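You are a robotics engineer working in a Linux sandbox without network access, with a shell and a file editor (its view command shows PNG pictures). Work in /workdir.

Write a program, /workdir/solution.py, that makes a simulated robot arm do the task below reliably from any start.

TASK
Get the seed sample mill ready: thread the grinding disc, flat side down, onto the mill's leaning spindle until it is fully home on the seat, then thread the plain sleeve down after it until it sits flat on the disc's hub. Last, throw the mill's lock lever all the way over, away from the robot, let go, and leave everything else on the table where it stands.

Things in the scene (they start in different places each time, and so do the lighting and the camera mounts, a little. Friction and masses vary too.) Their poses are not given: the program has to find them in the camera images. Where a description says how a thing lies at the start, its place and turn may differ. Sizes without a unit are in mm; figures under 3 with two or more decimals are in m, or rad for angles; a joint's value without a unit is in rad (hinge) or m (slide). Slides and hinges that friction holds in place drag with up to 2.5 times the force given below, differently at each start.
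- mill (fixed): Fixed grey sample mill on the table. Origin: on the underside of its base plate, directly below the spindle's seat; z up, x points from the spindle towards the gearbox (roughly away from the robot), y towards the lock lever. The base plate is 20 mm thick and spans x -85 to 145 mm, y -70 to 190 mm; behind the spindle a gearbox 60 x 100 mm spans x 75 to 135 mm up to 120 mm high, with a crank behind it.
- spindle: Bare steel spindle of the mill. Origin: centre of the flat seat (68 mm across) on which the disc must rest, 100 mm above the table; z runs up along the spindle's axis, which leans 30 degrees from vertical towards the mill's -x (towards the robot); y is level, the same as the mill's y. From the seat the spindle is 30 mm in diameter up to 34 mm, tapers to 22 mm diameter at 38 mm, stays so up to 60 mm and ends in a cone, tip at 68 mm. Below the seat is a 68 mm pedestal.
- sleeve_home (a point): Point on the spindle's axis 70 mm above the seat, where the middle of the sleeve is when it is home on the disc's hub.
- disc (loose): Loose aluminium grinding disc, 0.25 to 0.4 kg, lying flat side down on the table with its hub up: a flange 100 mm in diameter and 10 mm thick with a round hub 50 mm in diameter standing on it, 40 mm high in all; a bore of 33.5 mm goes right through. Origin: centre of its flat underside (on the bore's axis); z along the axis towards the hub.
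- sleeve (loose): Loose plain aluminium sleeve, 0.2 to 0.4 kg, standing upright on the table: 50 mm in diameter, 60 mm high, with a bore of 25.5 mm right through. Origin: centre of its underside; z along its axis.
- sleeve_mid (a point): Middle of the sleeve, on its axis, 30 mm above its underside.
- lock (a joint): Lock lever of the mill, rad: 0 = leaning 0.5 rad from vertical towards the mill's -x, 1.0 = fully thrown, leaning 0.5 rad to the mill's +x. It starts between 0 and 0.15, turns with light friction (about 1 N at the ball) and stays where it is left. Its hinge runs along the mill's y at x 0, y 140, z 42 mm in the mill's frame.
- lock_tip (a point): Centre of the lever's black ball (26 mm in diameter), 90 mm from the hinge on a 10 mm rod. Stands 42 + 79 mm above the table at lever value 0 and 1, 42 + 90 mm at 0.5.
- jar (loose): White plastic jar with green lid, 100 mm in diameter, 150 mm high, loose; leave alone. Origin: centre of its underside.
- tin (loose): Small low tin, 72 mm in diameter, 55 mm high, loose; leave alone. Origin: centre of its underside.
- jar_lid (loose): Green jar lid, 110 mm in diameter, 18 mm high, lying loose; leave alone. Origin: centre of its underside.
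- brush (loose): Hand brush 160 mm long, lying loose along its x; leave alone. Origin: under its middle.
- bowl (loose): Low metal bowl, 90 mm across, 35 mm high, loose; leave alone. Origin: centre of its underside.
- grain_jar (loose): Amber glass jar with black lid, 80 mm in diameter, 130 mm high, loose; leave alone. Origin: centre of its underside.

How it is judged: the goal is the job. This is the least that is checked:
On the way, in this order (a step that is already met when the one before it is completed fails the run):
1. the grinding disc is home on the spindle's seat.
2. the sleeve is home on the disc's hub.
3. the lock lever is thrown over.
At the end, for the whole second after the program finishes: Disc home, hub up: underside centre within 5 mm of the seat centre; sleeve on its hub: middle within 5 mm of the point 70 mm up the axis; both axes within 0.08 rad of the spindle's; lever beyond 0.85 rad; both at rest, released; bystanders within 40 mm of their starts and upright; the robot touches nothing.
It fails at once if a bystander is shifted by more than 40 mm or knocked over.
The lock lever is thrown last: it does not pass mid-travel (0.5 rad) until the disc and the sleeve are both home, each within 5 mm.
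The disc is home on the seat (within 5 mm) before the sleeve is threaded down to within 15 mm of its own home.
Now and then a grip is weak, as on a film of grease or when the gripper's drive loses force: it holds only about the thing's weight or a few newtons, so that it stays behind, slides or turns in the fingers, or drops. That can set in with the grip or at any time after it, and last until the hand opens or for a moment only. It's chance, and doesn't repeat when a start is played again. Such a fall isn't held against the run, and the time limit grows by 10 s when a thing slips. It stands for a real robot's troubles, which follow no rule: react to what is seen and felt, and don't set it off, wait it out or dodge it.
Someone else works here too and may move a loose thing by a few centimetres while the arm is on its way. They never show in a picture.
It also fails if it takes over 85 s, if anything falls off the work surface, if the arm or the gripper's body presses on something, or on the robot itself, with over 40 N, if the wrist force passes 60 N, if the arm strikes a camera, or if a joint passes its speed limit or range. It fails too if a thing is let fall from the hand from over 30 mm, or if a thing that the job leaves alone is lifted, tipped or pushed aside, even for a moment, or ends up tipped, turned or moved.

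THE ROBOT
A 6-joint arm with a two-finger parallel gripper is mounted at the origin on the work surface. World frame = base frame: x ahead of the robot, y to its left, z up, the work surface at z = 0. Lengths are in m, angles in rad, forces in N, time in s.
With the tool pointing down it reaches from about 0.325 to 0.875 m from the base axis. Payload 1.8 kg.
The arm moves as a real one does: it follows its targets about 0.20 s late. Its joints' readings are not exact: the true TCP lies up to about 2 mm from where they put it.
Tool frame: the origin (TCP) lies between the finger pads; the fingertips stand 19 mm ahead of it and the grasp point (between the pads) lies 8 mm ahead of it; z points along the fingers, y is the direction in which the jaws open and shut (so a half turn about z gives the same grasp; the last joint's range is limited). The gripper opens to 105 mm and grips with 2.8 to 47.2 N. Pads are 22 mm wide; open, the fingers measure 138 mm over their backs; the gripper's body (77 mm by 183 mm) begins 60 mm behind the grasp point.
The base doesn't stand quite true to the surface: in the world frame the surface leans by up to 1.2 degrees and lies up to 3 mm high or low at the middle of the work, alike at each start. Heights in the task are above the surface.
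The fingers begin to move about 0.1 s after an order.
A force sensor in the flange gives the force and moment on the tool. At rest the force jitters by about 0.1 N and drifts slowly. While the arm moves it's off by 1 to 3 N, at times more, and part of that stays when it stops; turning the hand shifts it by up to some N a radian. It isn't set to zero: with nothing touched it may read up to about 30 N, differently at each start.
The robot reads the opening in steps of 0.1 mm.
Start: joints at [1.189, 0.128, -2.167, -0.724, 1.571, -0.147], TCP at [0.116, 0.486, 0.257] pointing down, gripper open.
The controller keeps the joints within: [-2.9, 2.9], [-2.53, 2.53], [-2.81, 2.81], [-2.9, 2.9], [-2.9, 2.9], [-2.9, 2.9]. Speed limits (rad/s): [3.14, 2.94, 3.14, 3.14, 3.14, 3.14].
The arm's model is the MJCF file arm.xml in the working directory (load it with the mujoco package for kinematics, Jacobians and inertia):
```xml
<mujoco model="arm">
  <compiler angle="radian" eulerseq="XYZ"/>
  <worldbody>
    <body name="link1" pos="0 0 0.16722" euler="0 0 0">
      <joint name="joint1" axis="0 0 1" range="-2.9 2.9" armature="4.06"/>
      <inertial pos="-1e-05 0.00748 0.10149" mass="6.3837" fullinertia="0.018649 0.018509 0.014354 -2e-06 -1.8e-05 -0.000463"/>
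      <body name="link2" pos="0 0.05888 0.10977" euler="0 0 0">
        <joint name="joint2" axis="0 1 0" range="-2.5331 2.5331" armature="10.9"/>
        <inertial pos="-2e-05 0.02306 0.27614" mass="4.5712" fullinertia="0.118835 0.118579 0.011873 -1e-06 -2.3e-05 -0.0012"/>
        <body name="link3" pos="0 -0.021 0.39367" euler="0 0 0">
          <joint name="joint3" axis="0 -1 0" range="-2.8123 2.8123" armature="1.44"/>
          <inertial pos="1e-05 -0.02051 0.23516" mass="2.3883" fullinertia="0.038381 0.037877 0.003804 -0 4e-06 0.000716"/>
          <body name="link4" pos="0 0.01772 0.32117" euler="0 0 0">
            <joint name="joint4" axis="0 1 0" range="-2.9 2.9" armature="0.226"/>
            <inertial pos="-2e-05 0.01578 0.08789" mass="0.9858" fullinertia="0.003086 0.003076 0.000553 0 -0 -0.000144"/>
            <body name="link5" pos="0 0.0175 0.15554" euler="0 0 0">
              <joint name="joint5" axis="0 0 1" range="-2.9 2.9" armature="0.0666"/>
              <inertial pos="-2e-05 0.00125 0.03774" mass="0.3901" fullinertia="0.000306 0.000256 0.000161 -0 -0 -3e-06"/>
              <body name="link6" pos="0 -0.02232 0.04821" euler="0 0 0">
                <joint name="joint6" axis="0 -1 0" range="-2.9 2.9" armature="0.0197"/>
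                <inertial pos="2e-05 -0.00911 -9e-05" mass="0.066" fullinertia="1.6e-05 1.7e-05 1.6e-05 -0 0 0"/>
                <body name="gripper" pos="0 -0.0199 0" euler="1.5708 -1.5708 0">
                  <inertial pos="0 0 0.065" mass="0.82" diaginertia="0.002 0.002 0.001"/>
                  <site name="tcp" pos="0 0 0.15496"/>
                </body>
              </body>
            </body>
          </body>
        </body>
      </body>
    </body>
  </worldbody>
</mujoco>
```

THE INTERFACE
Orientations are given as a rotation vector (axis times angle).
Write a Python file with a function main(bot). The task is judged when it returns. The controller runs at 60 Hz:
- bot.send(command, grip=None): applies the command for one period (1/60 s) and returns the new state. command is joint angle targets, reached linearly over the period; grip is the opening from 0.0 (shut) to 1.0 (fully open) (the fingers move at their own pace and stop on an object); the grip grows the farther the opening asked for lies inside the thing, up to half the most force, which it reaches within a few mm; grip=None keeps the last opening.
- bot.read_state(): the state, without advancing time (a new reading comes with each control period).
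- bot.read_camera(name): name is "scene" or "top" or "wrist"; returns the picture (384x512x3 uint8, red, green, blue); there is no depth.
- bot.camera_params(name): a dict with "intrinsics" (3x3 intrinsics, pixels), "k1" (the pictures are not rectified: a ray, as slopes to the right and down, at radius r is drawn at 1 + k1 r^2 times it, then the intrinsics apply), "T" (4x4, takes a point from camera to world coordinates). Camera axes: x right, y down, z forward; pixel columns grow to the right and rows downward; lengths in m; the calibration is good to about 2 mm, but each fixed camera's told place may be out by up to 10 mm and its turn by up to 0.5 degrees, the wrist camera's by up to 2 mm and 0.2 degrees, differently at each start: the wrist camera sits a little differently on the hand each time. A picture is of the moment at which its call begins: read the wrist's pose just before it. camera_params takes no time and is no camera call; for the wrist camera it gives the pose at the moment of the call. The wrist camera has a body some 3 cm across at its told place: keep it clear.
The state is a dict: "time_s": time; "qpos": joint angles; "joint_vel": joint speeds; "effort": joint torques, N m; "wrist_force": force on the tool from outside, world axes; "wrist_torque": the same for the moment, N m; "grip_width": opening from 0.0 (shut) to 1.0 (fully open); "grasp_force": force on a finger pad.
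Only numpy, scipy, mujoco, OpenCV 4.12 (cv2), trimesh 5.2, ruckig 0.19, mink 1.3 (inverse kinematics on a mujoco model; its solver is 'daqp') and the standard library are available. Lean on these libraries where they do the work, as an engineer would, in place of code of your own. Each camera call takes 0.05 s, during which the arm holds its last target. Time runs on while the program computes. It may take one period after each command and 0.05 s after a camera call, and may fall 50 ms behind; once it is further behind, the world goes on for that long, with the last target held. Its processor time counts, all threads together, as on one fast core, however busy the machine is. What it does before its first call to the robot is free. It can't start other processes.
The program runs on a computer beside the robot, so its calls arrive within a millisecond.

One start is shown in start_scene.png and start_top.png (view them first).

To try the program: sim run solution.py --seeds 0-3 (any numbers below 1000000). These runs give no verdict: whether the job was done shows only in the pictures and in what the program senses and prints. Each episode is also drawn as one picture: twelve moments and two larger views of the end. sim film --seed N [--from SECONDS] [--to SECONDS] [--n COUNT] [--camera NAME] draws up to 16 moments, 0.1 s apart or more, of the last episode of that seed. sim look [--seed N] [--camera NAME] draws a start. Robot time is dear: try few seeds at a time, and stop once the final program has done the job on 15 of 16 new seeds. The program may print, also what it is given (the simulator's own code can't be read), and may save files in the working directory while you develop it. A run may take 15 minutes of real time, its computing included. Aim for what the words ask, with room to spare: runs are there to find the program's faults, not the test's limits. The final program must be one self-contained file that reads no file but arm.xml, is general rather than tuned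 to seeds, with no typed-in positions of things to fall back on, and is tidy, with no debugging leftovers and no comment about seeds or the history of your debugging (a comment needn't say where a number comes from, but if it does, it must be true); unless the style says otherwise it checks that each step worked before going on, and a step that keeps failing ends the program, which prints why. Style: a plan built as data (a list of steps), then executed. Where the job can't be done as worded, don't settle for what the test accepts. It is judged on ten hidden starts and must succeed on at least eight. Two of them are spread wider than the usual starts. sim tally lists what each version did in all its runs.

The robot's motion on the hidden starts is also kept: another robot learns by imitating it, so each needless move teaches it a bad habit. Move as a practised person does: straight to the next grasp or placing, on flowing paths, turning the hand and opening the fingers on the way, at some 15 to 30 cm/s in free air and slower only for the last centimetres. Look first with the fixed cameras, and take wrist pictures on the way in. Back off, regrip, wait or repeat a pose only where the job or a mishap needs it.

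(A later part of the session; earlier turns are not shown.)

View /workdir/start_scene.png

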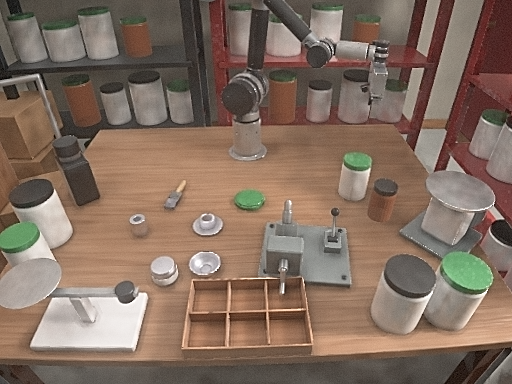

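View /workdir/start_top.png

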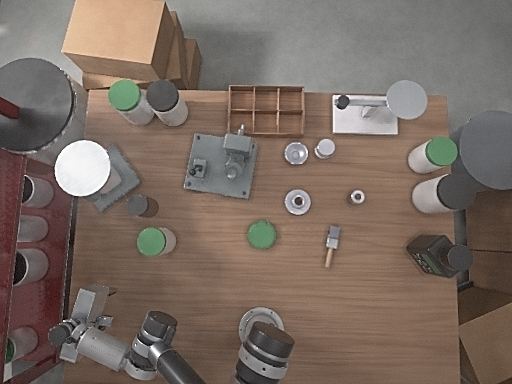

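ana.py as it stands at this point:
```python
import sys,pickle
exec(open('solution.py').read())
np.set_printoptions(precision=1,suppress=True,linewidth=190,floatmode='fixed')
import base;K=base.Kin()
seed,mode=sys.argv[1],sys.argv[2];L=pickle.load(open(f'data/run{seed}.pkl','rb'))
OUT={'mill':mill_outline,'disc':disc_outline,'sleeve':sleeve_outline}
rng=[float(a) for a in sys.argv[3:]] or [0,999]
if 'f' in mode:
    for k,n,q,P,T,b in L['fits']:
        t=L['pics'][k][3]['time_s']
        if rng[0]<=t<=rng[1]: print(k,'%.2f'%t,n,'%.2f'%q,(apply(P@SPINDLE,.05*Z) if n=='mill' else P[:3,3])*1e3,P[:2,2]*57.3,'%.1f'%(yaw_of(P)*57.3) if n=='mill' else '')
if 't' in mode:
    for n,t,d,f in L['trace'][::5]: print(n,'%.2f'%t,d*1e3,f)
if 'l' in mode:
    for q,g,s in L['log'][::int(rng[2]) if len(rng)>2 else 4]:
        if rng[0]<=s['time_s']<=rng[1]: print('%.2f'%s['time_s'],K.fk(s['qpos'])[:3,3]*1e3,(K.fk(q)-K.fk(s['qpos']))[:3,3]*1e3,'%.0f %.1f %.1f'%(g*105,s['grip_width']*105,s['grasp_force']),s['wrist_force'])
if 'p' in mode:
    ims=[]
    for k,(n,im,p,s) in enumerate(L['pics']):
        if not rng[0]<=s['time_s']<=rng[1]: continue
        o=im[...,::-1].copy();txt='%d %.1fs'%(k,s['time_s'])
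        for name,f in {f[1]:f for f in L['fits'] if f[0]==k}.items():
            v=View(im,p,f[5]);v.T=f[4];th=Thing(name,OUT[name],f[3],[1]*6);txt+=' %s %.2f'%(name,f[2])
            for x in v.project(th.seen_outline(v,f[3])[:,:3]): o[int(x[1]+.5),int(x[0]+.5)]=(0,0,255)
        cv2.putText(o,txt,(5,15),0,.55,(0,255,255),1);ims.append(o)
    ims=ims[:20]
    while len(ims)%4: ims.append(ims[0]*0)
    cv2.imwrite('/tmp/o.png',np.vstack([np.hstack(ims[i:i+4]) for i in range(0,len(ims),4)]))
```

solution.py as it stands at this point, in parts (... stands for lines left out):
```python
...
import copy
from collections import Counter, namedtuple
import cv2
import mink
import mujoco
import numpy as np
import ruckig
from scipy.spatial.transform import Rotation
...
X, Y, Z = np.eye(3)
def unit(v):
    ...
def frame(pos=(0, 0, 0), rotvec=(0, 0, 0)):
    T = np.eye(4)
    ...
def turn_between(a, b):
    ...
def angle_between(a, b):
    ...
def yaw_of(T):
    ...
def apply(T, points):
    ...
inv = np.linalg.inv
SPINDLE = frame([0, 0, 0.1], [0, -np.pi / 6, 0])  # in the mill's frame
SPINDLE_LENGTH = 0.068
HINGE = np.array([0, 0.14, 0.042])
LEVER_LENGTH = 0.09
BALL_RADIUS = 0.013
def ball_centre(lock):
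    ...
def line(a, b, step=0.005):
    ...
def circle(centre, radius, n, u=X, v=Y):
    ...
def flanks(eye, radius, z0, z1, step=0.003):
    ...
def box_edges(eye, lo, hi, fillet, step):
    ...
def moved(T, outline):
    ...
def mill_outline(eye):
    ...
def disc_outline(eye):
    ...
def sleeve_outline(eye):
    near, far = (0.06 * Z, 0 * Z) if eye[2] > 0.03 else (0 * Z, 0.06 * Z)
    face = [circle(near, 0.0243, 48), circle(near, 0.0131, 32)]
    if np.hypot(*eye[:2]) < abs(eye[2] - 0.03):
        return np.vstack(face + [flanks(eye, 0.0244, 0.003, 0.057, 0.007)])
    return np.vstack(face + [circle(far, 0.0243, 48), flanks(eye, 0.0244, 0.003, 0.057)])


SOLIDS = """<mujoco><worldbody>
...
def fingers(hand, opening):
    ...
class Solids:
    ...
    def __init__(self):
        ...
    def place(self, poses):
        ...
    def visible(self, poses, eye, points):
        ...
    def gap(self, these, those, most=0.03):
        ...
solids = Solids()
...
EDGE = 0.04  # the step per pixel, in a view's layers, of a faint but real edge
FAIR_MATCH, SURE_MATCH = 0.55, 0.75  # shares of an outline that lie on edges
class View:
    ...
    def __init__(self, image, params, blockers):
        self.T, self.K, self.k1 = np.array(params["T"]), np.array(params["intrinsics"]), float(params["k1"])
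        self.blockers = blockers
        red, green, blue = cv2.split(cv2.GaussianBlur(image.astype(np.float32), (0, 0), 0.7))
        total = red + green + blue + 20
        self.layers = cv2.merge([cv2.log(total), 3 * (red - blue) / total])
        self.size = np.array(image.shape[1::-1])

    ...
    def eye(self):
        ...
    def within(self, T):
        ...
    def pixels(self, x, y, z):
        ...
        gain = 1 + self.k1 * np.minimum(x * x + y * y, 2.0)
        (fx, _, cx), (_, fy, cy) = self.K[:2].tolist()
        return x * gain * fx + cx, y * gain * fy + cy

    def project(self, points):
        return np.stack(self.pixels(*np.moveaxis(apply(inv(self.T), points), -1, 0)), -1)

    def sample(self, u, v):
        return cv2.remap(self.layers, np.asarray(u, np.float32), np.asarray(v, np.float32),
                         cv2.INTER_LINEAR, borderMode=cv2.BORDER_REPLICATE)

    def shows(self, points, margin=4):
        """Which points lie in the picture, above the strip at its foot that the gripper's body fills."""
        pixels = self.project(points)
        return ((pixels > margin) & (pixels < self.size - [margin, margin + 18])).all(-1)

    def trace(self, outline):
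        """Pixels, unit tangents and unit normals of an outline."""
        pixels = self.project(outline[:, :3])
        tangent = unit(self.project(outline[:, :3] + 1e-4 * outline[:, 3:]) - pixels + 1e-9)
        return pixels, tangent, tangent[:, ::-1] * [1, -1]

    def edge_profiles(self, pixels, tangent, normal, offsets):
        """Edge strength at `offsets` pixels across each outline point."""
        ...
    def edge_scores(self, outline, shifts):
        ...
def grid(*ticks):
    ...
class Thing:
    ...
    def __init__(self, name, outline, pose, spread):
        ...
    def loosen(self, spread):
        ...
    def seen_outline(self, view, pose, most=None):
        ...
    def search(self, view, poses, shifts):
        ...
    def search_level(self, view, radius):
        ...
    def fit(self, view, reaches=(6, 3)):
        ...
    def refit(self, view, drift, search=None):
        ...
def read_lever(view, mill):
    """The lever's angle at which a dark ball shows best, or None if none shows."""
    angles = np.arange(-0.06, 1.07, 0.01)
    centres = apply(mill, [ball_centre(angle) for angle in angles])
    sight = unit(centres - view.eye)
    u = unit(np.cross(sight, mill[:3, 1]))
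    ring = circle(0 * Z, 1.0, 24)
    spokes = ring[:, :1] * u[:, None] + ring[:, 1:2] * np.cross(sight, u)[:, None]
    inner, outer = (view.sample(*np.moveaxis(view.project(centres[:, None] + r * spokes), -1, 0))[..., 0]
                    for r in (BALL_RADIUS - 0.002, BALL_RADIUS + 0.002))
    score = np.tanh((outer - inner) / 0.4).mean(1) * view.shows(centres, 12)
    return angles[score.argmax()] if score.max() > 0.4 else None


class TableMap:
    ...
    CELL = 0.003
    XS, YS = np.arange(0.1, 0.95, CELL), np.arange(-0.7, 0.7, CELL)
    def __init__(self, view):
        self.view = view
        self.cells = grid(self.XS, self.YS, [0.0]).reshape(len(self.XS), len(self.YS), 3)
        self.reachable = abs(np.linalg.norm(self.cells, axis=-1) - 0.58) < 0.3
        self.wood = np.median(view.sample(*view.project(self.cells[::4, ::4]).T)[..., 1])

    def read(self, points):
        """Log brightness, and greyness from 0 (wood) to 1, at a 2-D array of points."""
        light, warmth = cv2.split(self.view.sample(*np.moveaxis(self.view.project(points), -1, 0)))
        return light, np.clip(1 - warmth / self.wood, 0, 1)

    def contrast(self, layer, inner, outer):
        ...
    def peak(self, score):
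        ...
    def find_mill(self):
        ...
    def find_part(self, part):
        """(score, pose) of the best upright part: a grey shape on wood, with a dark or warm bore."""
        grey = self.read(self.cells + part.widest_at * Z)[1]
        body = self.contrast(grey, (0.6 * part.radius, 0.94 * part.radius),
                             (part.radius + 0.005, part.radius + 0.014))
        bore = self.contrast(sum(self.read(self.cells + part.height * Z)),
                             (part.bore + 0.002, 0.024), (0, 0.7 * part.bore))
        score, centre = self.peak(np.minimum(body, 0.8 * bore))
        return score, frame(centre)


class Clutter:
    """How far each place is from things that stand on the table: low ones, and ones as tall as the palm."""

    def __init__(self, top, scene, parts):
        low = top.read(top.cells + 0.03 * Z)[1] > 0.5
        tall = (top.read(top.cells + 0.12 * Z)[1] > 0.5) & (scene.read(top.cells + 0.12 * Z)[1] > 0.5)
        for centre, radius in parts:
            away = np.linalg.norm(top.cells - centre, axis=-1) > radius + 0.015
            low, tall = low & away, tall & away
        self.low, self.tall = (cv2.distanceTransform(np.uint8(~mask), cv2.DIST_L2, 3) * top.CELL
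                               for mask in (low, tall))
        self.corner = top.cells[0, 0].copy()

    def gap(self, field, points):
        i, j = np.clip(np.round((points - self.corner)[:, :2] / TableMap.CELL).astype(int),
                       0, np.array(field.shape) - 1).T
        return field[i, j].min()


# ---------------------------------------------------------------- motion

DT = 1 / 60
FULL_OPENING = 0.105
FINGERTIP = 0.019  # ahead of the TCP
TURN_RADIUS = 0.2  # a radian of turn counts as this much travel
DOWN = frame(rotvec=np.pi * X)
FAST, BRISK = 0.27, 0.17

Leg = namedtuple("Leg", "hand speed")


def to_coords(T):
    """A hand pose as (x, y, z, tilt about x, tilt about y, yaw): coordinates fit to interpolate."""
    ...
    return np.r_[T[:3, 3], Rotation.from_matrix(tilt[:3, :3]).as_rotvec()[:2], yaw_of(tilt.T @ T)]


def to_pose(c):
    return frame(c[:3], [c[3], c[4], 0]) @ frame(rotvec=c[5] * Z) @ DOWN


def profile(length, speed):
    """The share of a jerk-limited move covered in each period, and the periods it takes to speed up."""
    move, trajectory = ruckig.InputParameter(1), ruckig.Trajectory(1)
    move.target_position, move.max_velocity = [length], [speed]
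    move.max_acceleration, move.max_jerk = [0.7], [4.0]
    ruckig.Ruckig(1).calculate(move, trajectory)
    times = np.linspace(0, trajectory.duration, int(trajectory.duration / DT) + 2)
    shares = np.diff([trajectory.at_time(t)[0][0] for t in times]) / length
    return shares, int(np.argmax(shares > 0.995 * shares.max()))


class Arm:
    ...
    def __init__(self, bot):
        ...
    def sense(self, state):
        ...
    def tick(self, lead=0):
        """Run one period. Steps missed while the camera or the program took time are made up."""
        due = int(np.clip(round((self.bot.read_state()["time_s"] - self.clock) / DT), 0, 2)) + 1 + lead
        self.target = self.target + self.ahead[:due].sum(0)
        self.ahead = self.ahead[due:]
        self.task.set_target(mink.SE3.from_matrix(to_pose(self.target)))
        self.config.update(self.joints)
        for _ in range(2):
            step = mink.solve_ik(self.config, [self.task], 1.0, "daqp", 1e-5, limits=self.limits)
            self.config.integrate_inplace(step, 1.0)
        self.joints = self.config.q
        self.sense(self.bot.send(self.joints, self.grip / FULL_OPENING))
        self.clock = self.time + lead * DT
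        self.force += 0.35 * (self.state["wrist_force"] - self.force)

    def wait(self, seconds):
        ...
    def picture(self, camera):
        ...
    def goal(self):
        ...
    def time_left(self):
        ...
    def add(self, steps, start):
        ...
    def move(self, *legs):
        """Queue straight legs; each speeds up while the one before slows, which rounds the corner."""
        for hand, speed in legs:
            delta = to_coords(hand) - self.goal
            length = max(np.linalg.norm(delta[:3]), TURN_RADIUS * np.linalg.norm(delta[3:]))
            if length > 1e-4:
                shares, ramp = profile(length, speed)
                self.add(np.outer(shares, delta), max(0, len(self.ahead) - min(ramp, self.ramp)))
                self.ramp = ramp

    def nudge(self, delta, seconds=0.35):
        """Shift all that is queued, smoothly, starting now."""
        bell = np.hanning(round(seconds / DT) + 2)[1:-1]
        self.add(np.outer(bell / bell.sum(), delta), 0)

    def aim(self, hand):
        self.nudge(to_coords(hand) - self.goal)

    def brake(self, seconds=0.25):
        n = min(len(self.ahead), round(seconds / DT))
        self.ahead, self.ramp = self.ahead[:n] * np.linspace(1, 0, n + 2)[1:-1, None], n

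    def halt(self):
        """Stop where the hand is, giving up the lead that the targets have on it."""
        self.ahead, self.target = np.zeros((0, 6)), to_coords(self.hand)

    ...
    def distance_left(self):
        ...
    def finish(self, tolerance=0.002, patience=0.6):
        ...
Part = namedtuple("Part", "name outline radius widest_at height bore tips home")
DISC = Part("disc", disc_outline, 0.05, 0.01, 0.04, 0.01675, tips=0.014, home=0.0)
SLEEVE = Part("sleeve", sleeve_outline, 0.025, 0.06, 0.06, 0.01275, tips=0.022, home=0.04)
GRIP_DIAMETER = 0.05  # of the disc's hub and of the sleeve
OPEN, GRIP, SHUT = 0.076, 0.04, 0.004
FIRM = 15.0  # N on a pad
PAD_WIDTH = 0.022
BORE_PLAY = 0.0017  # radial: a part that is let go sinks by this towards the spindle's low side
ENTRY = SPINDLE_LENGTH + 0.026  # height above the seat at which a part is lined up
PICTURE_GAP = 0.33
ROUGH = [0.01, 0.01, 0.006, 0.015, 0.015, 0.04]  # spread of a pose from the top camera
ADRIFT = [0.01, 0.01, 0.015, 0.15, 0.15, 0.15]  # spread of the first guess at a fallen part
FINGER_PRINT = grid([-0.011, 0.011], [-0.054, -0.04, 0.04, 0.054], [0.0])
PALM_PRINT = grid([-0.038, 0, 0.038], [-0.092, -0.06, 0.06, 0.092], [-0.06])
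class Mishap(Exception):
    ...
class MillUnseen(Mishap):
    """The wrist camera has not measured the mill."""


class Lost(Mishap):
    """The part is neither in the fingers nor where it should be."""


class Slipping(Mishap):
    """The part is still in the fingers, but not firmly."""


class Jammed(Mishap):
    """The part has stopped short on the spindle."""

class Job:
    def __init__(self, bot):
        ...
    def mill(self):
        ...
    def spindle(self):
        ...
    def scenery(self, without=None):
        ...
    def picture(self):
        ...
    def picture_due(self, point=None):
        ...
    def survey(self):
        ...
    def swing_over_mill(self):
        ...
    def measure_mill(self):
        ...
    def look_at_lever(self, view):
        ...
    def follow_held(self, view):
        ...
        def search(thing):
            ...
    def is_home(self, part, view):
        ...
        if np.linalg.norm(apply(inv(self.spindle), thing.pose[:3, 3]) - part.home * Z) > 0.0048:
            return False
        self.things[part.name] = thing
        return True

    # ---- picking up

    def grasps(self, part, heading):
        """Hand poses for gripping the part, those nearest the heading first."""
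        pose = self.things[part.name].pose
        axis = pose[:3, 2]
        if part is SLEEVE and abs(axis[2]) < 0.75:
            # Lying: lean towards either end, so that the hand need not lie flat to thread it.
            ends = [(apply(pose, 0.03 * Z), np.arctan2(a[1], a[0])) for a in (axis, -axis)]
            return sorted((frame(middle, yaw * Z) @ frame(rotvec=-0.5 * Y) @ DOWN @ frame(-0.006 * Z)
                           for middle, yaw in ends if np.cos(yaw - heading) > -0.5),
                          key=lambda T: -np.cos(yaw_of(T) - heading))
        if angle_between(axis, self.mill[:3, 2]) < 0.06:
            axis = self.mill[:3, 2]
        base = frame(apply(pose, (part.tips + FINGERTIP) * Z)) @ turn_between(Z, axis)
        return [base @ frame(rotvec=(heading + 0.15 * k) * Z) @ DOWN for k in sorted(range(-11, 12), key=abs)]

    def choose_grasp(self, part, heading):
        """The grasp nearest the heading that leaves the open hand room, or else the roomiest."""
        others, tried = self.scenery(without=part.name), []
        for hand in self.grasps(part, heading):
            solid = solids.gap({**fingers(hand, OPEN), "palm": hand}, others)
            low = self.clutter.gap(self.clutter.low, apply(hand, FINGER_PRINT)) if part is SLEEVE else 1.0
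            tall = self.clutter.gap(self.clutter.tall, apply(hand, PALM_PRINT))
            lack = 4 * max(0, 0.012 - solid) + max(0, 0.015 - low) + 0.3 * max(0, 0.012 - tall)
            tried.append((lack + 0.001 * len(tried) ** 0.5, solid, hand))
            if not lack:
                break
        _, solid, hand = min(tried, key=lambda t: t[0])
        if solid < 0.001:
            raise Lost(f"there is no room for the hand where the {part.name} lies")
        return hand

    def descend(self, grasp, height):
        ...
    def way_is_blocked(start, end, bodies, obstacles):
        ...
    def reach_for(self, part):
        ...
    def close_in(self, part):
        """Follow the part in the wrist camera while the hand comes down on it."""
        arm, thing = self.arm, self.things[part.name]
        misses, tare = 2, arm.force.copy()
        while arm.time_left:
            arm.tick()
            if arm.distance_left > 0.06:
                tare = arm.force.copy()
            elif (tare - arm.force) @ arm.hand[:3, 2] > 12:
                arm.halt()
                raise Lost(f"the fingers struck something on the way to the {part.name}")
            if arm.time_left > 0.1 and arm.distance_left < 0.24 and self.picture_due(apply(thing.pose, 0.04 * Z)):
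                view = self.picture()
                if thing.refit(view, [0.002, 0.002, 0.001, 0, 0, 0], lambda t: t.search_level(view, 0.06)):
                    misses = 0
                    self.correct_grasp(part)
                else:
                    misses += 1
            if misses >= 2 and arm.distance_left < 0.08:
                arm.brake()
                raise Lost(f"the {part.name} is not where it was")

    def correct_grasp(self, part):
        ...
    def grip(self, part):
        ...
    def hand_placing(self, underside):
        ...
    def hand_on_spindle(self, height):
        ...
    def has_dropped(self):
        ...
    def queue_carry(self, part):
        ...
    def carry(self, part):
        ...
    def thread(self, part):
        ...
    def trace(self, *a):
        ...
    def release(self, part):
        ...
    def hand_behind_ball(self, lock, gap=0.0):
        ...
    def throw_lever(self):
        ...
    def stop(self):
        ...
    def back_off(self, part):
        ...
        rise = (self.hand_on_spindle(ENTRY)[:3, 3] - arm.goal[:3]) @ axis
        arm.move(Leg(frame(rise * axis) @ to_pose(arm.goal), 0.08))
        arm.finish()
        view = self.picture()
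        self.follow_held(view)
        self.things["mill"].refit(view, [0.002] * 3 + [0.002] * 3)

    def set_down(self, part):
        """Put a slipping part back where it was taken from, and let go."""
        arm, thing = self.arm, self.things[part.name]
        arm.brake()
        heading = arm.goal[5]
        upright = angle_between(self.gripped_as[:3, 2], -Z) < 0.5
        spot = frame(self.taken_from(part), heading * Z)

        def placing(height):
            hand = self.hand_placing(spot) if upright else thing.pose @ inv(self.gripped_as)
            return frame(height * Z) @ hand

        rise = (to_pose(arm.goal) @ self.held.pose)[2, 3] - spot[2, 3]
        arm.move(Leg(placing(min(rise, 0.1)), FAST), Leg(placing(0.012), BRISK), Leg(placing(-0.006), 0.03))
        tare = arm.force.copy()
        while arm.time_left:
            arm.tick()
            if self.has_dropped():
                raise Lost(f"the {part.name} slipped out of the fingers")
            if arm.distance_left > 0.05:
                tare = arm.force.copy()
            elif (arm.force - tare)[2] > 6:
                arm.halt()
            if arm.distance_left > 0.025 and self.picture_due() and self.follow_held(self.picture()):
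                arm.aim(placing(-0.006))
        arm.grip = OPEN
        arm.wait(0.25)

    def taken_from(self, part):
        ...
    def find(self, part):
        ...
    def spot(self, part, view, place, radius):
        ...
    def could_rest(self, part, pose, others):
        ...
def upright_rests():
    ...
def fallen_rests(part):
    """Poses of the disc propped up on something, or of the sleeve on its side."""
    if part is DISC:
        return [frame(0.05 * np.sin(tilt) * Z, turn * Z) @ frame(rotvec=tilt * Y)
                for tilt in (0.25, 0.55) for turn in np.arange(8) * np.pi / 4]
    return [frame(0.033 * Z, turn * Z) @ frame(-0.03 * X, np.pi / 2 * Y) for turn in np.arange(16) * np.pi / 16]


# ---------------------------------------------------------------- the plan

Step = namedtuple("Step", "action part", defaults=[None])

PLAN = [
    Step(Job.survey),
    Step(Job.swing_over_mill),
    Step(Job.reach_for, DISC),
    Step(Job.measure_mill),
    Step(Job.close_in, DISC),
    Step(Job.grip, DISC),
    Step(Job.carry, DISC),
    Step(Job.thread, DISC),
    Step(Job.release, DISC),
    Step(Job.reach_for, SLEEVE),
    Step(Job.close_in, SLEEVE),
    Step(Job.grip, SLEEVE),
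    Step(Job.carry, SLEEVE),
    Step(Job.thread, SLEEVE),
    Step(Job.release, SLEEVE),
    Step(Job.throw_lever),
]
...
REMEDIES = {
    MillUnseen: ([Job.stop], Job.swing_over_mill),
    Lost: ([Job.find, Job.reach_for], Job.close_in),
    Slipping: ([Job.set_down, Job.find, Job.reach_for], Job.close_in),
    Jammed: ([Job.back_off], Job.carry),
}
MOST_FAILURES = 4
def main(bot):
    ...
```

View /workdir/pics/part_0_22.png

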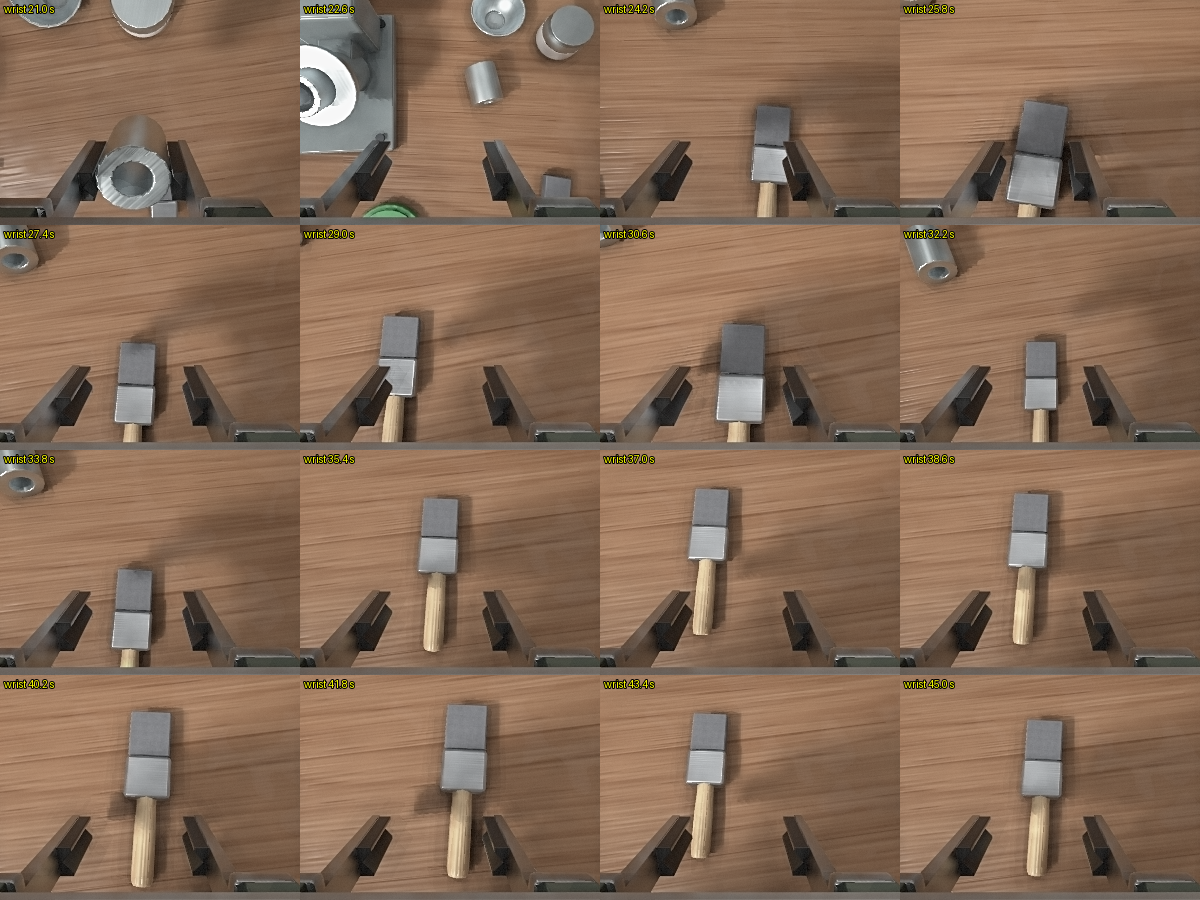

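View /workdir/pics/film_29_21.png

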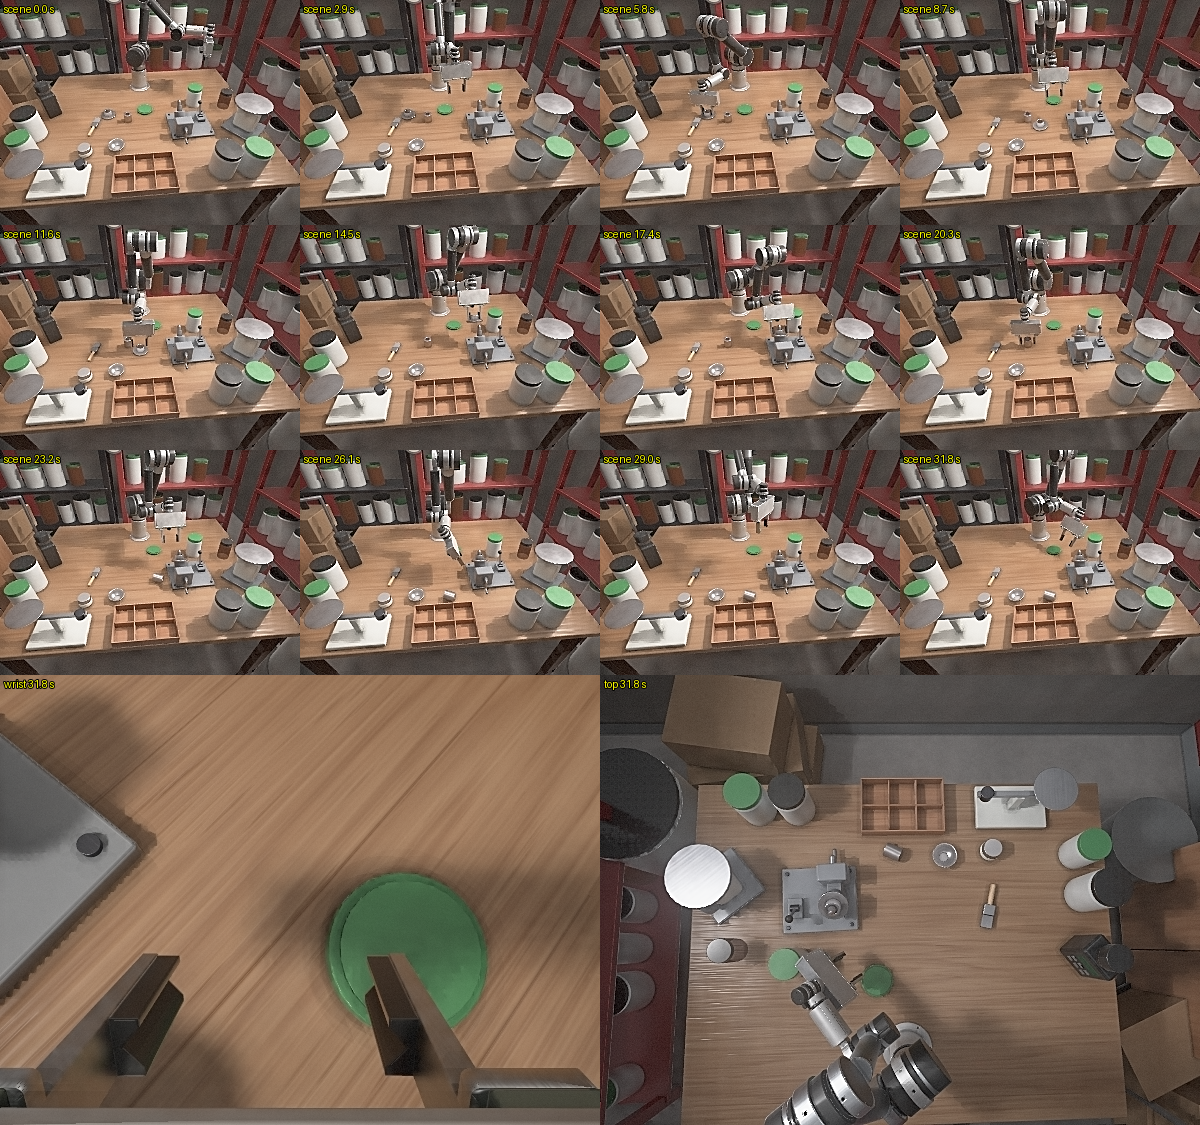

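```bash
cd /workdir; python - <<'E'
s=open('p1.py').read()
s=s.replace('''    return np.vstack(face + [circle(far, 0.0243, 48), flanks(eye, 0.0244, 0.003, 0.057)])''','''    if np.hypot(*eye[:2]) > 4 * (abs(eye[2] - 0.03) - 0.03):
        face.pop()
    return np.vstack(face + [circle(far, 0.0243, 48), flanks(eye, 0.0244, 0.003, 0.057)])''')
open('p1.py','w').write(s)

s=open('p2.py').read()
s=s.replace('''        self.size = np.array(image.shape[1::-1])
''','''        self.size = np.array(image.shape[1::-1])
''')
a=s.index('    def gap(self, field, points)');b=s.index('# ---------------------------------------------------------------- motion')
s=s[:a]+'''    def gaps(self, field, points):
        cells = np.round((points - self.corner)[..., :2] / TableMap.CELL).astype(int)
        return field[tuple(np.moveaxis(np.clip(cells, 0, np.array(field.shape) - 1), -1, 0))]


'''+s[b:]
s=s.replace('''        return score, frame(centre)


class Clutter''','''        return score, frame(centre)

    def find_newcomer(self, part, clutter):
        """The likeliest place for a grey thing of the part's size that was not there before."""
        grey = self.read(self.cells + 0.03 * Z)[1] * (clutter.low > 0.005)
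        return self.peak(self.contrast(grey, (0, part.radius), (part.radius + 0.018, part.radius + 0.035)))[1]


class Clutter''')
s=s.replace('''    def nudge(self, delta, seconds=0.35):
        """Shift all that is queued, smoothly, starting now."""
        bell = np.hanning(round(seconds / DT) + 2)[1:-1]
        self.add(np.outer(bell / bell.sum(), delta), 0)

    def aim(self, hand):
        self.nudge(to_coords(hand) - self.goal)
''','''    def aim(self, hand):
        """Bend all that is queued, smoothly and starting now, so that it ends at this pose."""
        delta = to_coords(hand) - self.goal
        bell = np.hanning(round(max(0.35, 2 * travel(delta) / BRISK) / DT) + 2)[1:-1]
        self.add(np.outer(bell / bell.sum(), delta), 0)
''')
s=s.replace('''            length = max(np.linalg.norm(delta[:3]), TURN_RADIUS * np.linalg.norm(delta[3:]))
            if length > 1e-4:
                shares, ramp = profile(length, speed)''','''            if travel(delta) > 1e-4:
                shares, ramp = profile(travel(delta), speed)''')
s=s.replace('''def profile(''','''def travel(delta):
    return max(np.linalg.norm(delta[:3]), TURN_RADIUS * np.linalg.norm(delta[3:]))


def profile(''')
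s=s.replace('''        self.joints = self.config.q
''','''        most = JOINT_SPEED * DT * due
        self.joints = self.joints + np.clip(self.config.q - self.joints, -most, most)
''')
s=s.replace('''FAST, BRISK =''','''JOINT_SPEED = 2.3
FAST, BRISK =''').replace('TURN_RADIUS = 0.2 ','TURN_RADIUS = 0.25 ')
open('p2.py','w').write(s)

s=open('p3.py').read()
s=s.replace('self.clutter.gap(self.clutter.low, apply(hand, FINGER_PRINT))','self.clutter.gaps(self.clutter.low, apply(hand, FINGER_PRINT)).min()').replace('self.clutter.gap(self.clutter.tall, apply(hand, PALM_PRINT))','self.clutter.gaps(self.clutter.tall, apply(hand, PALM_PRINT)).min()')
s=s.replace('raise Lost(f"there is no room','raise Crowded(f"there is no room')
s=s.replace('''class Slipping(''','''class Crowded(Mishap):
    """The part lies too close to the mill to be gripped for threading."""


class Slipping(''')
s=s.replace('''        misses, tare = 2, arm.force.copy()
        while arm.time_left:
            arm.tick()
''','''        misses, tare, deadline = 2, arm.force.copy(), arm.time + arm.time_left + 4
        while arm.time_left:
            arm.tick()
''').replace('if misses >= 2 and arm.distance_left < 0.08:','if misses >= 2 and arm.distance_left < 0.08 or arm.time > deadline:')
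s=s.replace("if part is SLEEVE and abs(axis[2]) < 0.75:","if self.lies_on_side(part):")
s=s.replace('''    def grasps(self''','''    def lies_on_side(self, part):
        return part is SLEEVE and abs(self.things[part.name].pose[2, 2]) < 0.75

    def grasps(self''')
a=s.index('    def set_down(');b=s.index('# ---------------------------------------------------------------- the plan')
s=s[:a]+'''    def free_place(self, near):
        """The bare spot of table, with room for a part and the fingers, that is nearest to a point."""
        ticks = np.arange(-0.3, 0.3, 0.01)
        places = apply(self.mill, apply(inv(self.mill), near) * [1, 1, 0] + grid(ticks, ticks, [0.0]))
        room = self.clutter.gaps(self.clutter.low, places)
        for thing in self.things.values():
            if not self.held or thing.name != self.held.name:
                room = np.minimum(room, np.linalg.norm(places - thing.pose[:3, 3], axis=1) - 0.03)
        cost = np.linalg.norm((places - near)[:, :2], axis=1) + 20 * np.maximum(0, 0.08 - room)
        return places[np.argmin(cost + (abs(np.linalg.norm(places, axis=1) - 0.53) > 0.13))]

    def lower_onto_table(self, hand, height):
        """Move over to a pose at the table, come down on it by feel, and let go."""
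        arm = self.arm
        arm.move(Leg(frame(height * Z) @ hand, BRISK), Leg(frame(0.008 * Z) @ hand, BRISK),
                 Leg(frame(-0.006 * Z) @ hand, 0.025))
        tare = arm.force.copy()
        while arm.time_left and not self.has_dropped():
            arm.tick()
            if arm.distance_left > 0.04:
                tare = arm.force.copy()
            elif (arm.force - tare)[2] > 6:
                arm.halt()
        arm.brake()
        arm.grip = max(OPEN, arm.opening + 0.02)
        arm.wait(0.2)

    def set_down(self, part):
        """Put a slipping part on the table nearby, to be gripped afresh."""
        arm = self.arm
        arm.brake()
        arm.wait(0.25)
        if self.has_dropped():
            return
        self.follow_held(self.picture())
        pose = to_pose(arm.goal) @ self.held.pose
        place, heading = self.free_place(pose[:3, 3]), arm.goal[5] * Z
        if angle_between(self.held.pose[:3, 2], -Z) < 0.7:
            hand = self.hand_placing(frame(place, heading))
        else:
            hand = self.hand_placing(frame(place + part.radius * Z, heading) @ frame(0.03 * X, -np.pi / 2 * Y))
        travels = np.linalg.norm((place - pose[:3, 3])[:2]) > 0.02
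        self.lower_onto_table(hand, max(pose[2, 3] - place[2], 0.08 if travels else 0.01))

    def pull_clear(self, part):
        """Take a lying sleeve by its end faces and lay it down where the fingers fit round it."""
        arm, pose = self.arm, self.things[part.name].pose
        middle, across = apply(pose, 0.03 * Z), np.cross(pose[:3, 2], Z)
        across *= np.sign(across @ middle)
        hand = frame(middle + 0.012 * Z, np.arctan2(across[1], across[0]) * Z) @ DOWN
        room = solids.gap({**fingers(hand, 0.085), "palm": hand}, self.scenery(without=part.name))
        if not self.lies_on_side(part) or room < 0.002:
            raise Lost(f"the hand cannot get at the {part.name}")
        arm.brake()
        arm.grip = 0.085
        self.descend(hand, 0.08)
        arm.finish()
        arm.grip = GRIP
        arm.wait(0.4)
        self.held = Thing(part.name, part.outline, inv(hand) @ pose, ADRIFT)
        arm.move(Leg(frame(0.05 * Z) @ hand, BRISK))
        self.lower_onto_table(frame(self.free_place(middle) + part.radius * Z - middle) @ hand, 0.05)

    def find(self, part):
        """Open the hand and look for the part: just below, then from higher up, then with the top camera."""
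        arm, last = self.arm, self.scenery()[part.name]
        self.held = None
        self.things[part.name].pose = last
        arm.brake()
        arm.grip = max(arm.grip, OPEN)
        near_spindle = np.linalg.norm(apply(inv(self.spindle), arm.goal[:3])[:2]) < 0.05
        rise = 0.07 * self.spindle[:3, 2] if near_spindle else max(0, 0.13 - arm.goal[2]) * Z
        arm.move(Leg(frame(rise) @ to_pose(arm.goal), BRISK))
        if self.watch_for(part, last[:3, 3], 0.08):
            return
        self.look_down_on(last[:3, 3])
        if self.watch_for(part, last[:3, 3], 0.25):
            return
        place = TableMap(arm.picture("top")).find_newcomer(part, self.clutter)
        self.look_down_on(place)
        if not self.watch_for(part, place, 0.25):
            raise Lost(f"the {part.name} cannot be found lying in a way that the hand can take it")

    def look_down_on(self, place):
        arm, heading = self.arm, np.arctan2(place[1], place[0])
        radius = np.clip(np.hypot(*place[:2]) - 0.06, 0.38, 0.65)
        arm.move(Leg(frame(max(0, 0.2 - arm.goal[2]) * Z) @ to_pose(arm.goal), FAST),
                 Leg(frame(rotvec=heading * Z) @ frame([radius, 0, 0.28], -0.2 * Y) @ DOWN, FAST))

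    def watch_for(self, part, place, radius):
        """Look for the part within `radius` of a place until it is seen at rest; False if it is not seen."""
        self.arm.finish(0.008)
        for _ in range(8):
            thing = self.spot(part, self.picture(), place, radius)
            if not thing:
                return False
            place, radius = apply(thing.pose, part.height / 2 * Z), 0.15
            self.arm.wait(0.15)
            if thing.fit(self.picture()) > 0.65 and \\
                    np.linalg.norm(apply(thing.pose, part.height / 2 * Z) - place) < 0.002:
                self.things[part.name] = thing
                return True
        return False

    def spot(self, part, view, place, radius):
        """The part within about `radius` of a place, however it has come to rest; None if not seen."""
        others = self.scenery(without=part.name)
        view.blockers.pop(part.name)
        ticks = np.arange(-radius, radius, view.eye[2] / 160)
        places = apply(inv(self.mill), place) * [1, 1, 0] + grid(ticks, ticks, [0.0])
        on_plate = (abs(places[:, :2] - [0.03, 0.06]) < [0.125, 0.14]).all(1)
        places = apply(self.mill, places + 0.02 * on_plate[:, None] * Z)
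        likely = (on_plate | (self.clutter.gaps(self.clutter.low, places) > 0.004)) & view.shows(places + 0.03 * Z)
        likely &= abs(np.linalg.norm(places, axis=1) - 0.57) < 0.25
        likely &= view.greyness(places + part.height * 0.7 * Z, 0.5 * part.radius) > 0.45
        places = places[likely]
        places = places[solids.visible(view.blockers, view.eye, places + 0.04 * Z)]
        tile = np.unique(np.floor(places / [0.08, 0.08, 1e3] + [0, 0, 0.5]), axis=0, return_inverse=True)[1].ravel()
        tiles = [places[tile == k] for k in np.unique(tile)]
        plays = grid(*[np.arange(-0.008, 0.009, 0.001)] * 2, [0.0]) @ self.spindle[:3, :3].T
        on_spindle = [(self.spindle @ frame(h * Z), plays) for h in np.arange(part.home, 0.07, 0.008)]
        for rests, extra in (([frame()], on_spindle), (fallen_rests(part), [])):
            guesses, fits = [], []
            for pose, shifts in [(frame(t.mean(0)) @ r, t - t.mean(0)) for t in tiles for r in rests] + extra:
                thing = Thing(part.name, part.outline, pose, ADRIFT)
                guesses.append((thing.search(view, [pose], shifts), thing))
            for _, thing in sorted(guesses, key=lambda g: -g[0])[:12]:
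                quality = thing.fit(view, (6, 4, 3))
                if quality > SURE_MATCH and self.could_rest(part, thing.pose, others):
                    fits.append((quality, thing))
            if fits:
                return max(fits, key=lambda f: f[0])[1]
        return None

    def could_rest(self, part, pose, others):
        height = apply(inv(self.mill) @ pose, part.height / 2 * Z)[2]
        off_spindle = np.linalg.norm(apply(inv(self.spindle), pose[:3, 3])[:2])
        return height > 0.012 and (off_spindle < 0.012 or solids.gap({part.name: pose}, others) > -0.004)


def fallen_rests(part):
    """Poses, about a place on the table, of the disc propped up on something or the sleeve on its side."""
    if part is DISC:
        return [frame(0.05 * np.sin(tilt) * Z, turn * Z) @ frame(rotvec=tilt * Y)
                for tilt in (0.25, 0.55) for turn in np.arange(8) * np.pi / 4]
    return [frame(0.025 * Z, turn * Z) @ frame(-0.03 * X, np.pi / 2 * Y) for turn in np.arange(16) * np.pi / 16]


'''+s[b:]
s=s.replace('''    Jammed:''','''    Crowded: ([Job.pull_clear, Job.find, Job.reach_for], Job.close_in),
    Jammed:''')
open('p3.py','w').write(s)
s=open('p2.py').read()
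s=s.replace('''    def trace(self, outline)''','''    def greyness(self, points, radius):
        """From 0 (as warm as most of the picture, which is wood) to 1, on a level ring about each point."""
        ring = self.project(points[:, None] + circle(0 * Z, radius, 8)[:, :3])
        warmth = np.concatenate([self.sample(*rows.T)[..., 1].mean(0) for rows in np.array_split(ring, 4)])
        return 1 - warmth / np.percentile(self.layers[::8, ::8, 1], 70)

    def trace(self, outline)''')
open('p2.py','w').write(s)
w=open('wrap.py').read()
w=w.replace("        _pk.dump(","        _L['pics']=[(n,cv2.imencode('.png',im)[1],p,st) for n,im,p,st in _L['pics']]\n        _pk.dump(")
open('wrap.py','w').write(w)
a=open('ana.py').read()
a=a.replace("OUT={","L['pics']=[(n,im if im.ndim==3 else cv2.imdecode(im,1),p,s) for n,im,p,s in L['pics']]\nOUT={")
a=a.replace("for name,f in {f[1]:f for f in L['fits'] if f[0]==k}","for name,f in {f[1]:f for f in sorted(L['fits'],key=lambda f:f[2]) if f[0]==k}")
a=a.replace("    for k,n,q,P,T,b in L['fits']:","    for k,n,q,P,T,b in sorted({f[:2]:f for f in sorted(L['fits'],key=lambda f:f[2])}.values(),key=lambda f:f[0]):")
open('ana.py','w').write(a)
E
cat p1.py p2.py p3.py > solution.py
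cat > tspot.py <<'E'
import sys,pickle,time
exec(open('solution.py').read())
np.set_printoptions(precision=3,suppress=True)
for seed,part,ks in [(21,SLEEVE,range(40,56)),(23,SLEEVE,range(37,49)),(20,SLEEVE,None),(2,DISC,range(3,7))]:
    L=pickle.load(open(f'data/run{seed}.pkl','rb'));J=Job.__new__(Job);J.held=None;J.lock=.07
    top,sc=[TableMap(View(*L['pics'][i][1:3],{})) for i in (0,1)]
    J.things={p.name:Thing(p.name,p.outline,top.find_part(p)[1],ROUGH) for p in (DISC,SLEEVE)}
    J.clutter=Clutter(top,sc,[(J.things[p.name].pose[:3,3],p.radius) for p in (DISC,SLEEVE)])
    M=[f for f in L['fits'] if f[1]=='mill' and f[2]>.7][1][3];J.clutter.corner+=M[:3,3]-top.find_mill()[1][:3,3]
    J.things['mill']=Thing('mill',mill_outline,M,ROUGH)
    if part is SLEEVE:J.things['disc'].pose=J.spindle
    for k in ks or [k for k,p in enumerate(L['pics']) if 21<p[3]['time_s']<24]:
        n,im,p,s=L['pics'][k];H=p['T']@inv(np.array([[0,-.9543,-.299,.0826],[1,0,0,.0116],[0,-.299,.9543,-.1349],[0,0,0,1]]))
        v=View(im,p,{**fingers(H,s['grip_width']*.105),**J.scenery()});t=time.process_time()
        th=J.spot(part,v,H[:3,3]+[.05,0,0],.25)
        print(seed,k,th and (apply(th.pose,.03*Z),th.pose[:3,2],round(th.fit(v),2)),'%.2f'%(time.process_time()-t))
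E
OPENBLAS_NUM_THREADS=1 python tspot.py
```

```text
21 40 (array([0.529, 0.109, 0.02 ]), array([ 0.408,  0.913, -0.002]), 0.93) 0.59
21 41 (array([0.591, 0.081, 0.018]), array([0.405, 0.914, 0.024]), 0.98) 0.68
21 42 (array([0.635, 0.061, 0.018]), array([0.409, 0.912, 0.008]), 0.97) 0.64
21 43 None 0.58
21 44 None 0.44
21 45 None 0.53
21 46 None 0.55
21 47 None 0.50
21 48 None 0.47
21 49 None 0.55
21 50 None 0.54
21 51 None 0.33
21 52 (array([0.433, 0.336, 0.045]), array([ 0.999,  0.045, -0.009]), 0.81) 0.37
21 53 None 0.35
21 54 None 0.38
21 55 (array([0.417, 0.196, 0.046]), array([-0.024,  0.997, -0.067]), 0.81) 0.33
23 37 (array([ 0.47 , -0.013,  0.023]), array([0.071, 0.039, 0.997]), 0.8) 0.21
23 38 (array([0.573, 0.013, 0.02 ]), array([ 0.927,  0.375, -0.012]), 0.87) 0.69
23 39 (array([0.572, 0.013, 0.02 ]), array([ 0.937,  0.35 , -0.01 ]), 0.87) 0.72
23 40 (array([0.572, 0.013, 0.02 ]), array([ 0.938,  0.347, -0.006]), 0.74) 0.62
23 41 (array([0.573, 0.013, 0.02 ]), array([0.945, 0.324, 0.046]), 0.91) 0.57
23 42 (array([0.573, 0.012, 0.022]), array([ 0.939,  0.343, -0.008]), 0.98) 0.49
23 43 (array([0.574, 0.012, 0.021]), array([ 0.946,  0.323, -0.012]), 0.86) 0.66
23 44 (array([0.575, 0.013, 0.021]), array([0.948, 0.317, 0.019]), 0.81) 0.53
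23 45 (array([0.575, 0.013, 0.022]), array([0.948, 0.317, 0.023]), 0.85) 0.64
23 46 (array([0.574, 0.013, 0.02 ]), array([ 0.939,  0.343, -0.006]), 0.89) 0.66
23 47 (array([0.574, 0.013, 0.019]), array([ 0.941,  0.338, -0.006]), 0.9) 0.60
23 48 (array([0.574, 0.013, 0.02 ]), array([ 0.94 ,  0.34 , -0.009]), 0.89) 0.55
20 36 (array([ 0.44 , -0.483,  0.025]), array([ 0.001, -0.028,  1.   ]), 0.96) 0.19
20 37 (array([ 0.44 , -0.483,  0.026]), array([-0.004, -0.02 ,  1.   ]), 0.96) 0.21
20 38 (array([ 0.441, -0.484,  0.027]), array([-0.014,  0.005,  1.   ]), 0.97) 0.22
Traceback (most recent call last):
  File "/workdir/tspot.py", line 15, in <module>
    th=J.spot(part,v,H[:3,3]+[.05,0,0],.25)
  File "<string>", line 1105, in spot
  File "<string>", line 250, in greyness
  File "<string>", line 239, in sample
cv2.error: OpenCV(4.12.0) /io/opencv/modules/imgproc/src/imgwarp.cpp:1713: error: (-215:Assertion failed) dst.cols < SHRT_MAX && dst.rows < SHRT_MAX && src.cols < SHRT_MAX && src.rows < SHRT_MAX in function 'remap'
```

```bash
cd /workdir; python - <<'E'
s=open('p2.py').read()
a=s.index('    def sample(');b=s.index('    def shows')
s=s[:a]+'''    def sample(self, u, v):
        """The layers at arrays of pixel coordinates, of any shape."""
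        maps = np.zeros((2, u.size // 1024 + 1, 1024), np.float32)
        maps.reshape(2, -1)[:, :u.size] = u.ravel(), v.ravel()
        values = cv2.remap(self.layers, *maps, cv2.INTER_LINEAR, borderMode=cv2.BORDER_REPLICATE)
        return values.reshape(-1, 2)[:u.size].reshape(*u.shape, 2)

    def read(self, points):
        """Log brightness and warmth where the points show."""
        return np.moveaxis(self.sample(*np.moveaxis(self.project(points), -1, 0)), -1, 0)

'''+s[b:]
s=s.replace('''        ring = self.project(points[:, None] + circle(0 * Z, radius, 8)[:, :3])
        warmth = np.concatenate([self.sample(*rows.T)[..., 1].mean(0) for rows in np.array_split(ring, 4)])
''','''        warmth = self.read(points[:, None] + circle(0 * Z, radius, 8)[:, :3])[1].mean(1)
''')
s=s.replace('''    inner, outer = (view.sample(*np.moveaxis(view.project(centres[:, None] + r * spokes), -1, 0))[..., 0]
                    for r in (BALL_RADIUS - 0.002, BALL_RADIUS + 0.002))''','''    inner, outer = (view.read(centres[:, None] + (BALL_RADIUS + r) * spokes)[0] for r in (-0.002, 0.002))''')
s=s.replace("np.median(view.sample(*view.project(self.cells[::4, ::4]).T)[..., 1])","np.median(view.read(self.cells[::4, ::4])[1])")
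s=s.replace("cv2.split(self.view.sample(*np.moveaxis(self.view.project(points), -1, 0)))","self.view.read(points)")
open('p2.py','w').write(s)
t=open('tspot.py').read().replace("round(th.fit(v),2))","round(th.fit(v),2),v.edge_scores(th.seen_outline(v,th.pose),np.zeros((1,3))),len(th.seen_outline(v,th.pose)))")
open('tspot.py','w').write(t)
E
cat p1.py p2.py p3.py > solution.py; sed -i 's/(2,DISC,range(3,7))/(2,DISC,range(4,7))/' tspot.py;OPENBLAS_NUM_THREADS=1 python tspot.py | grep -v None
```

```text
21 40 (array([0.529, 0.109, 0.02 ]), array([ 0.408,  0.913, -0.002]), 0.93, array([0.501], dtype=float32), 94) 0.88
21 41 (array([0.591, 0.081, 0.018]), array([0.405, 0.914, 0.024]), 0.98, array([0.64], dtype=float32), 110) 0.94
21 42 (array([0.635, 0.061, 0.018]), array([0.409, 0.912, 0.008]), 0.97, array([0.648], dtype=float32), 110) 0.76
21 52 (array([0.433, 0.336, 0.045]), array([ 0.999,  0.045, -0.009]), 0.81, array([0.594], dtype=float32), 42) 0.36
21 55 (array([0.417, 0.196, 0.046]), array([-0.024,  0.997, -0.067]), 0.81, array([0.643], dtype=float32), 86) 0.34
23 37 (array([ 0.47 , -0.013,  0.023]), array([0.071, 0.039, 0.997]), 0.8, array([0.789], dtype=float32), 94) 0.22
23 38 (array([0.573, 0.013, 0.02 ]), array([ 0.927,  0.375, -0.012]), 0.87, array([0.622], dtype=float32), 109) 0.80
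23 39 (array([0.572, 0.013, 0.02 ]), array([ 0.937,  0.35 , -0.01 ]), 0.87, array([0.612], dtype=float32), 109) 0.81
23 40 (array([0.572, 0.013, 0.02 ]), array([ 0.938,  0.347, -0.006]), 0.74, array([0.589], dtype=float32), 109) 0.78
23 41 (array([0.573, 0.013, 0.02 ]), array([0.945, 0.324, 0.046]), 0.91, array([0.684], dtype=float32), 109) 0.78
23 42 (array([0.573, 0.012, 0.022]), array([ 0.939,  0.343, -0.008]), 0.98, array([0.695], dtype=float32), 110) 0.67
23 43 (array([0.574, 0.012, 0.021]), array([ 0.946,  0.323, -0.012]), 0.86, array([0.671], dtype=float32), 109) 0.57
23 44 (array([0.575, 0.013, 0.021]), array([0.948, 0.317, 0.019]), 0.81, array([0.696], dtype=float32), 110) 0.58
23 45 (array([0.575, 0.013, 0.022]), array([0.948, 0.317, 0.023]), 0.85, array([0.671], dtype=float32), 105) 0.71
23 46 (array([0.574, 0.013, 0.02 ]), array([ 0.939,  0.343, -0.006]), 0.89, array([0.662], dtype=float32), 89) 0.88
23 47 (array([0.574, 0.013, 0.019]), array([ 0.941,  0.338, -0.006]), 0.9, array([0.688], dtype=float32), 87) 0.85
23 48 (array([0.574, 0.013, 0.02 ]), array([ 0.94 ,  0.34 , -0.009]), 0.89, array([0.667], dtype=float32), 88) 0.77
20 36 (array([ 0.44 , -0.483,  0.025]), array([ 0.001, -0.028,  1.   ]), 0.96, array([0.787], dtype=float32), 94) 0.22
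20 37 (array([ 0.44 , -0.483,  0.026]), array([-0.004, -0.02 ,  1.   ]), 0.96, array([0.782], dtype=float32), 94) 0.23
20 38 (array([ 0.441, -0.484,  0.027]), array([-0.014,  0.005,  1.   ]), 0.97, array([0.757], dtype=float32), 94) 0.21
20 39 (array([ 0.44 , -0.485,  0.027]), array([0.013, 0.002, 1.   ]), 0.93, array([0.61], dtype=float32), 94) 0.34
20 40 (array([ 0.439, -0.484,  0.026]), array([ 0.02 , -0.03 ,  0.999]), 0.96, array([0.54], dtype=float32), 72) 0.48
20 41 (array([ 0.438, -0.482,  0.027]), array([ 0.018, -0.04 ,  0.999]), 0.89, array([0.519], dtype=float32), 71) 0.43
2 4 (array([ 0.412, -0.355,  0.023]), array([ 0.007, -0.008,  1.   ]), 0.94, array([0.769], dtype=float32), 144) 0.17
2 5 (array([ 0.429, -0.363,  0.024]), array([0.001, 0.005, 1.   ]), 0.94, array([0.79], dtype=float32), 144) 0.17
2 6 (array([ 0.43 , -0.363,  0.025]), array([ 0.005, -0.003,  1.   ]), 0.99, array([0.775], dtype=float32), 144) 0.20
```

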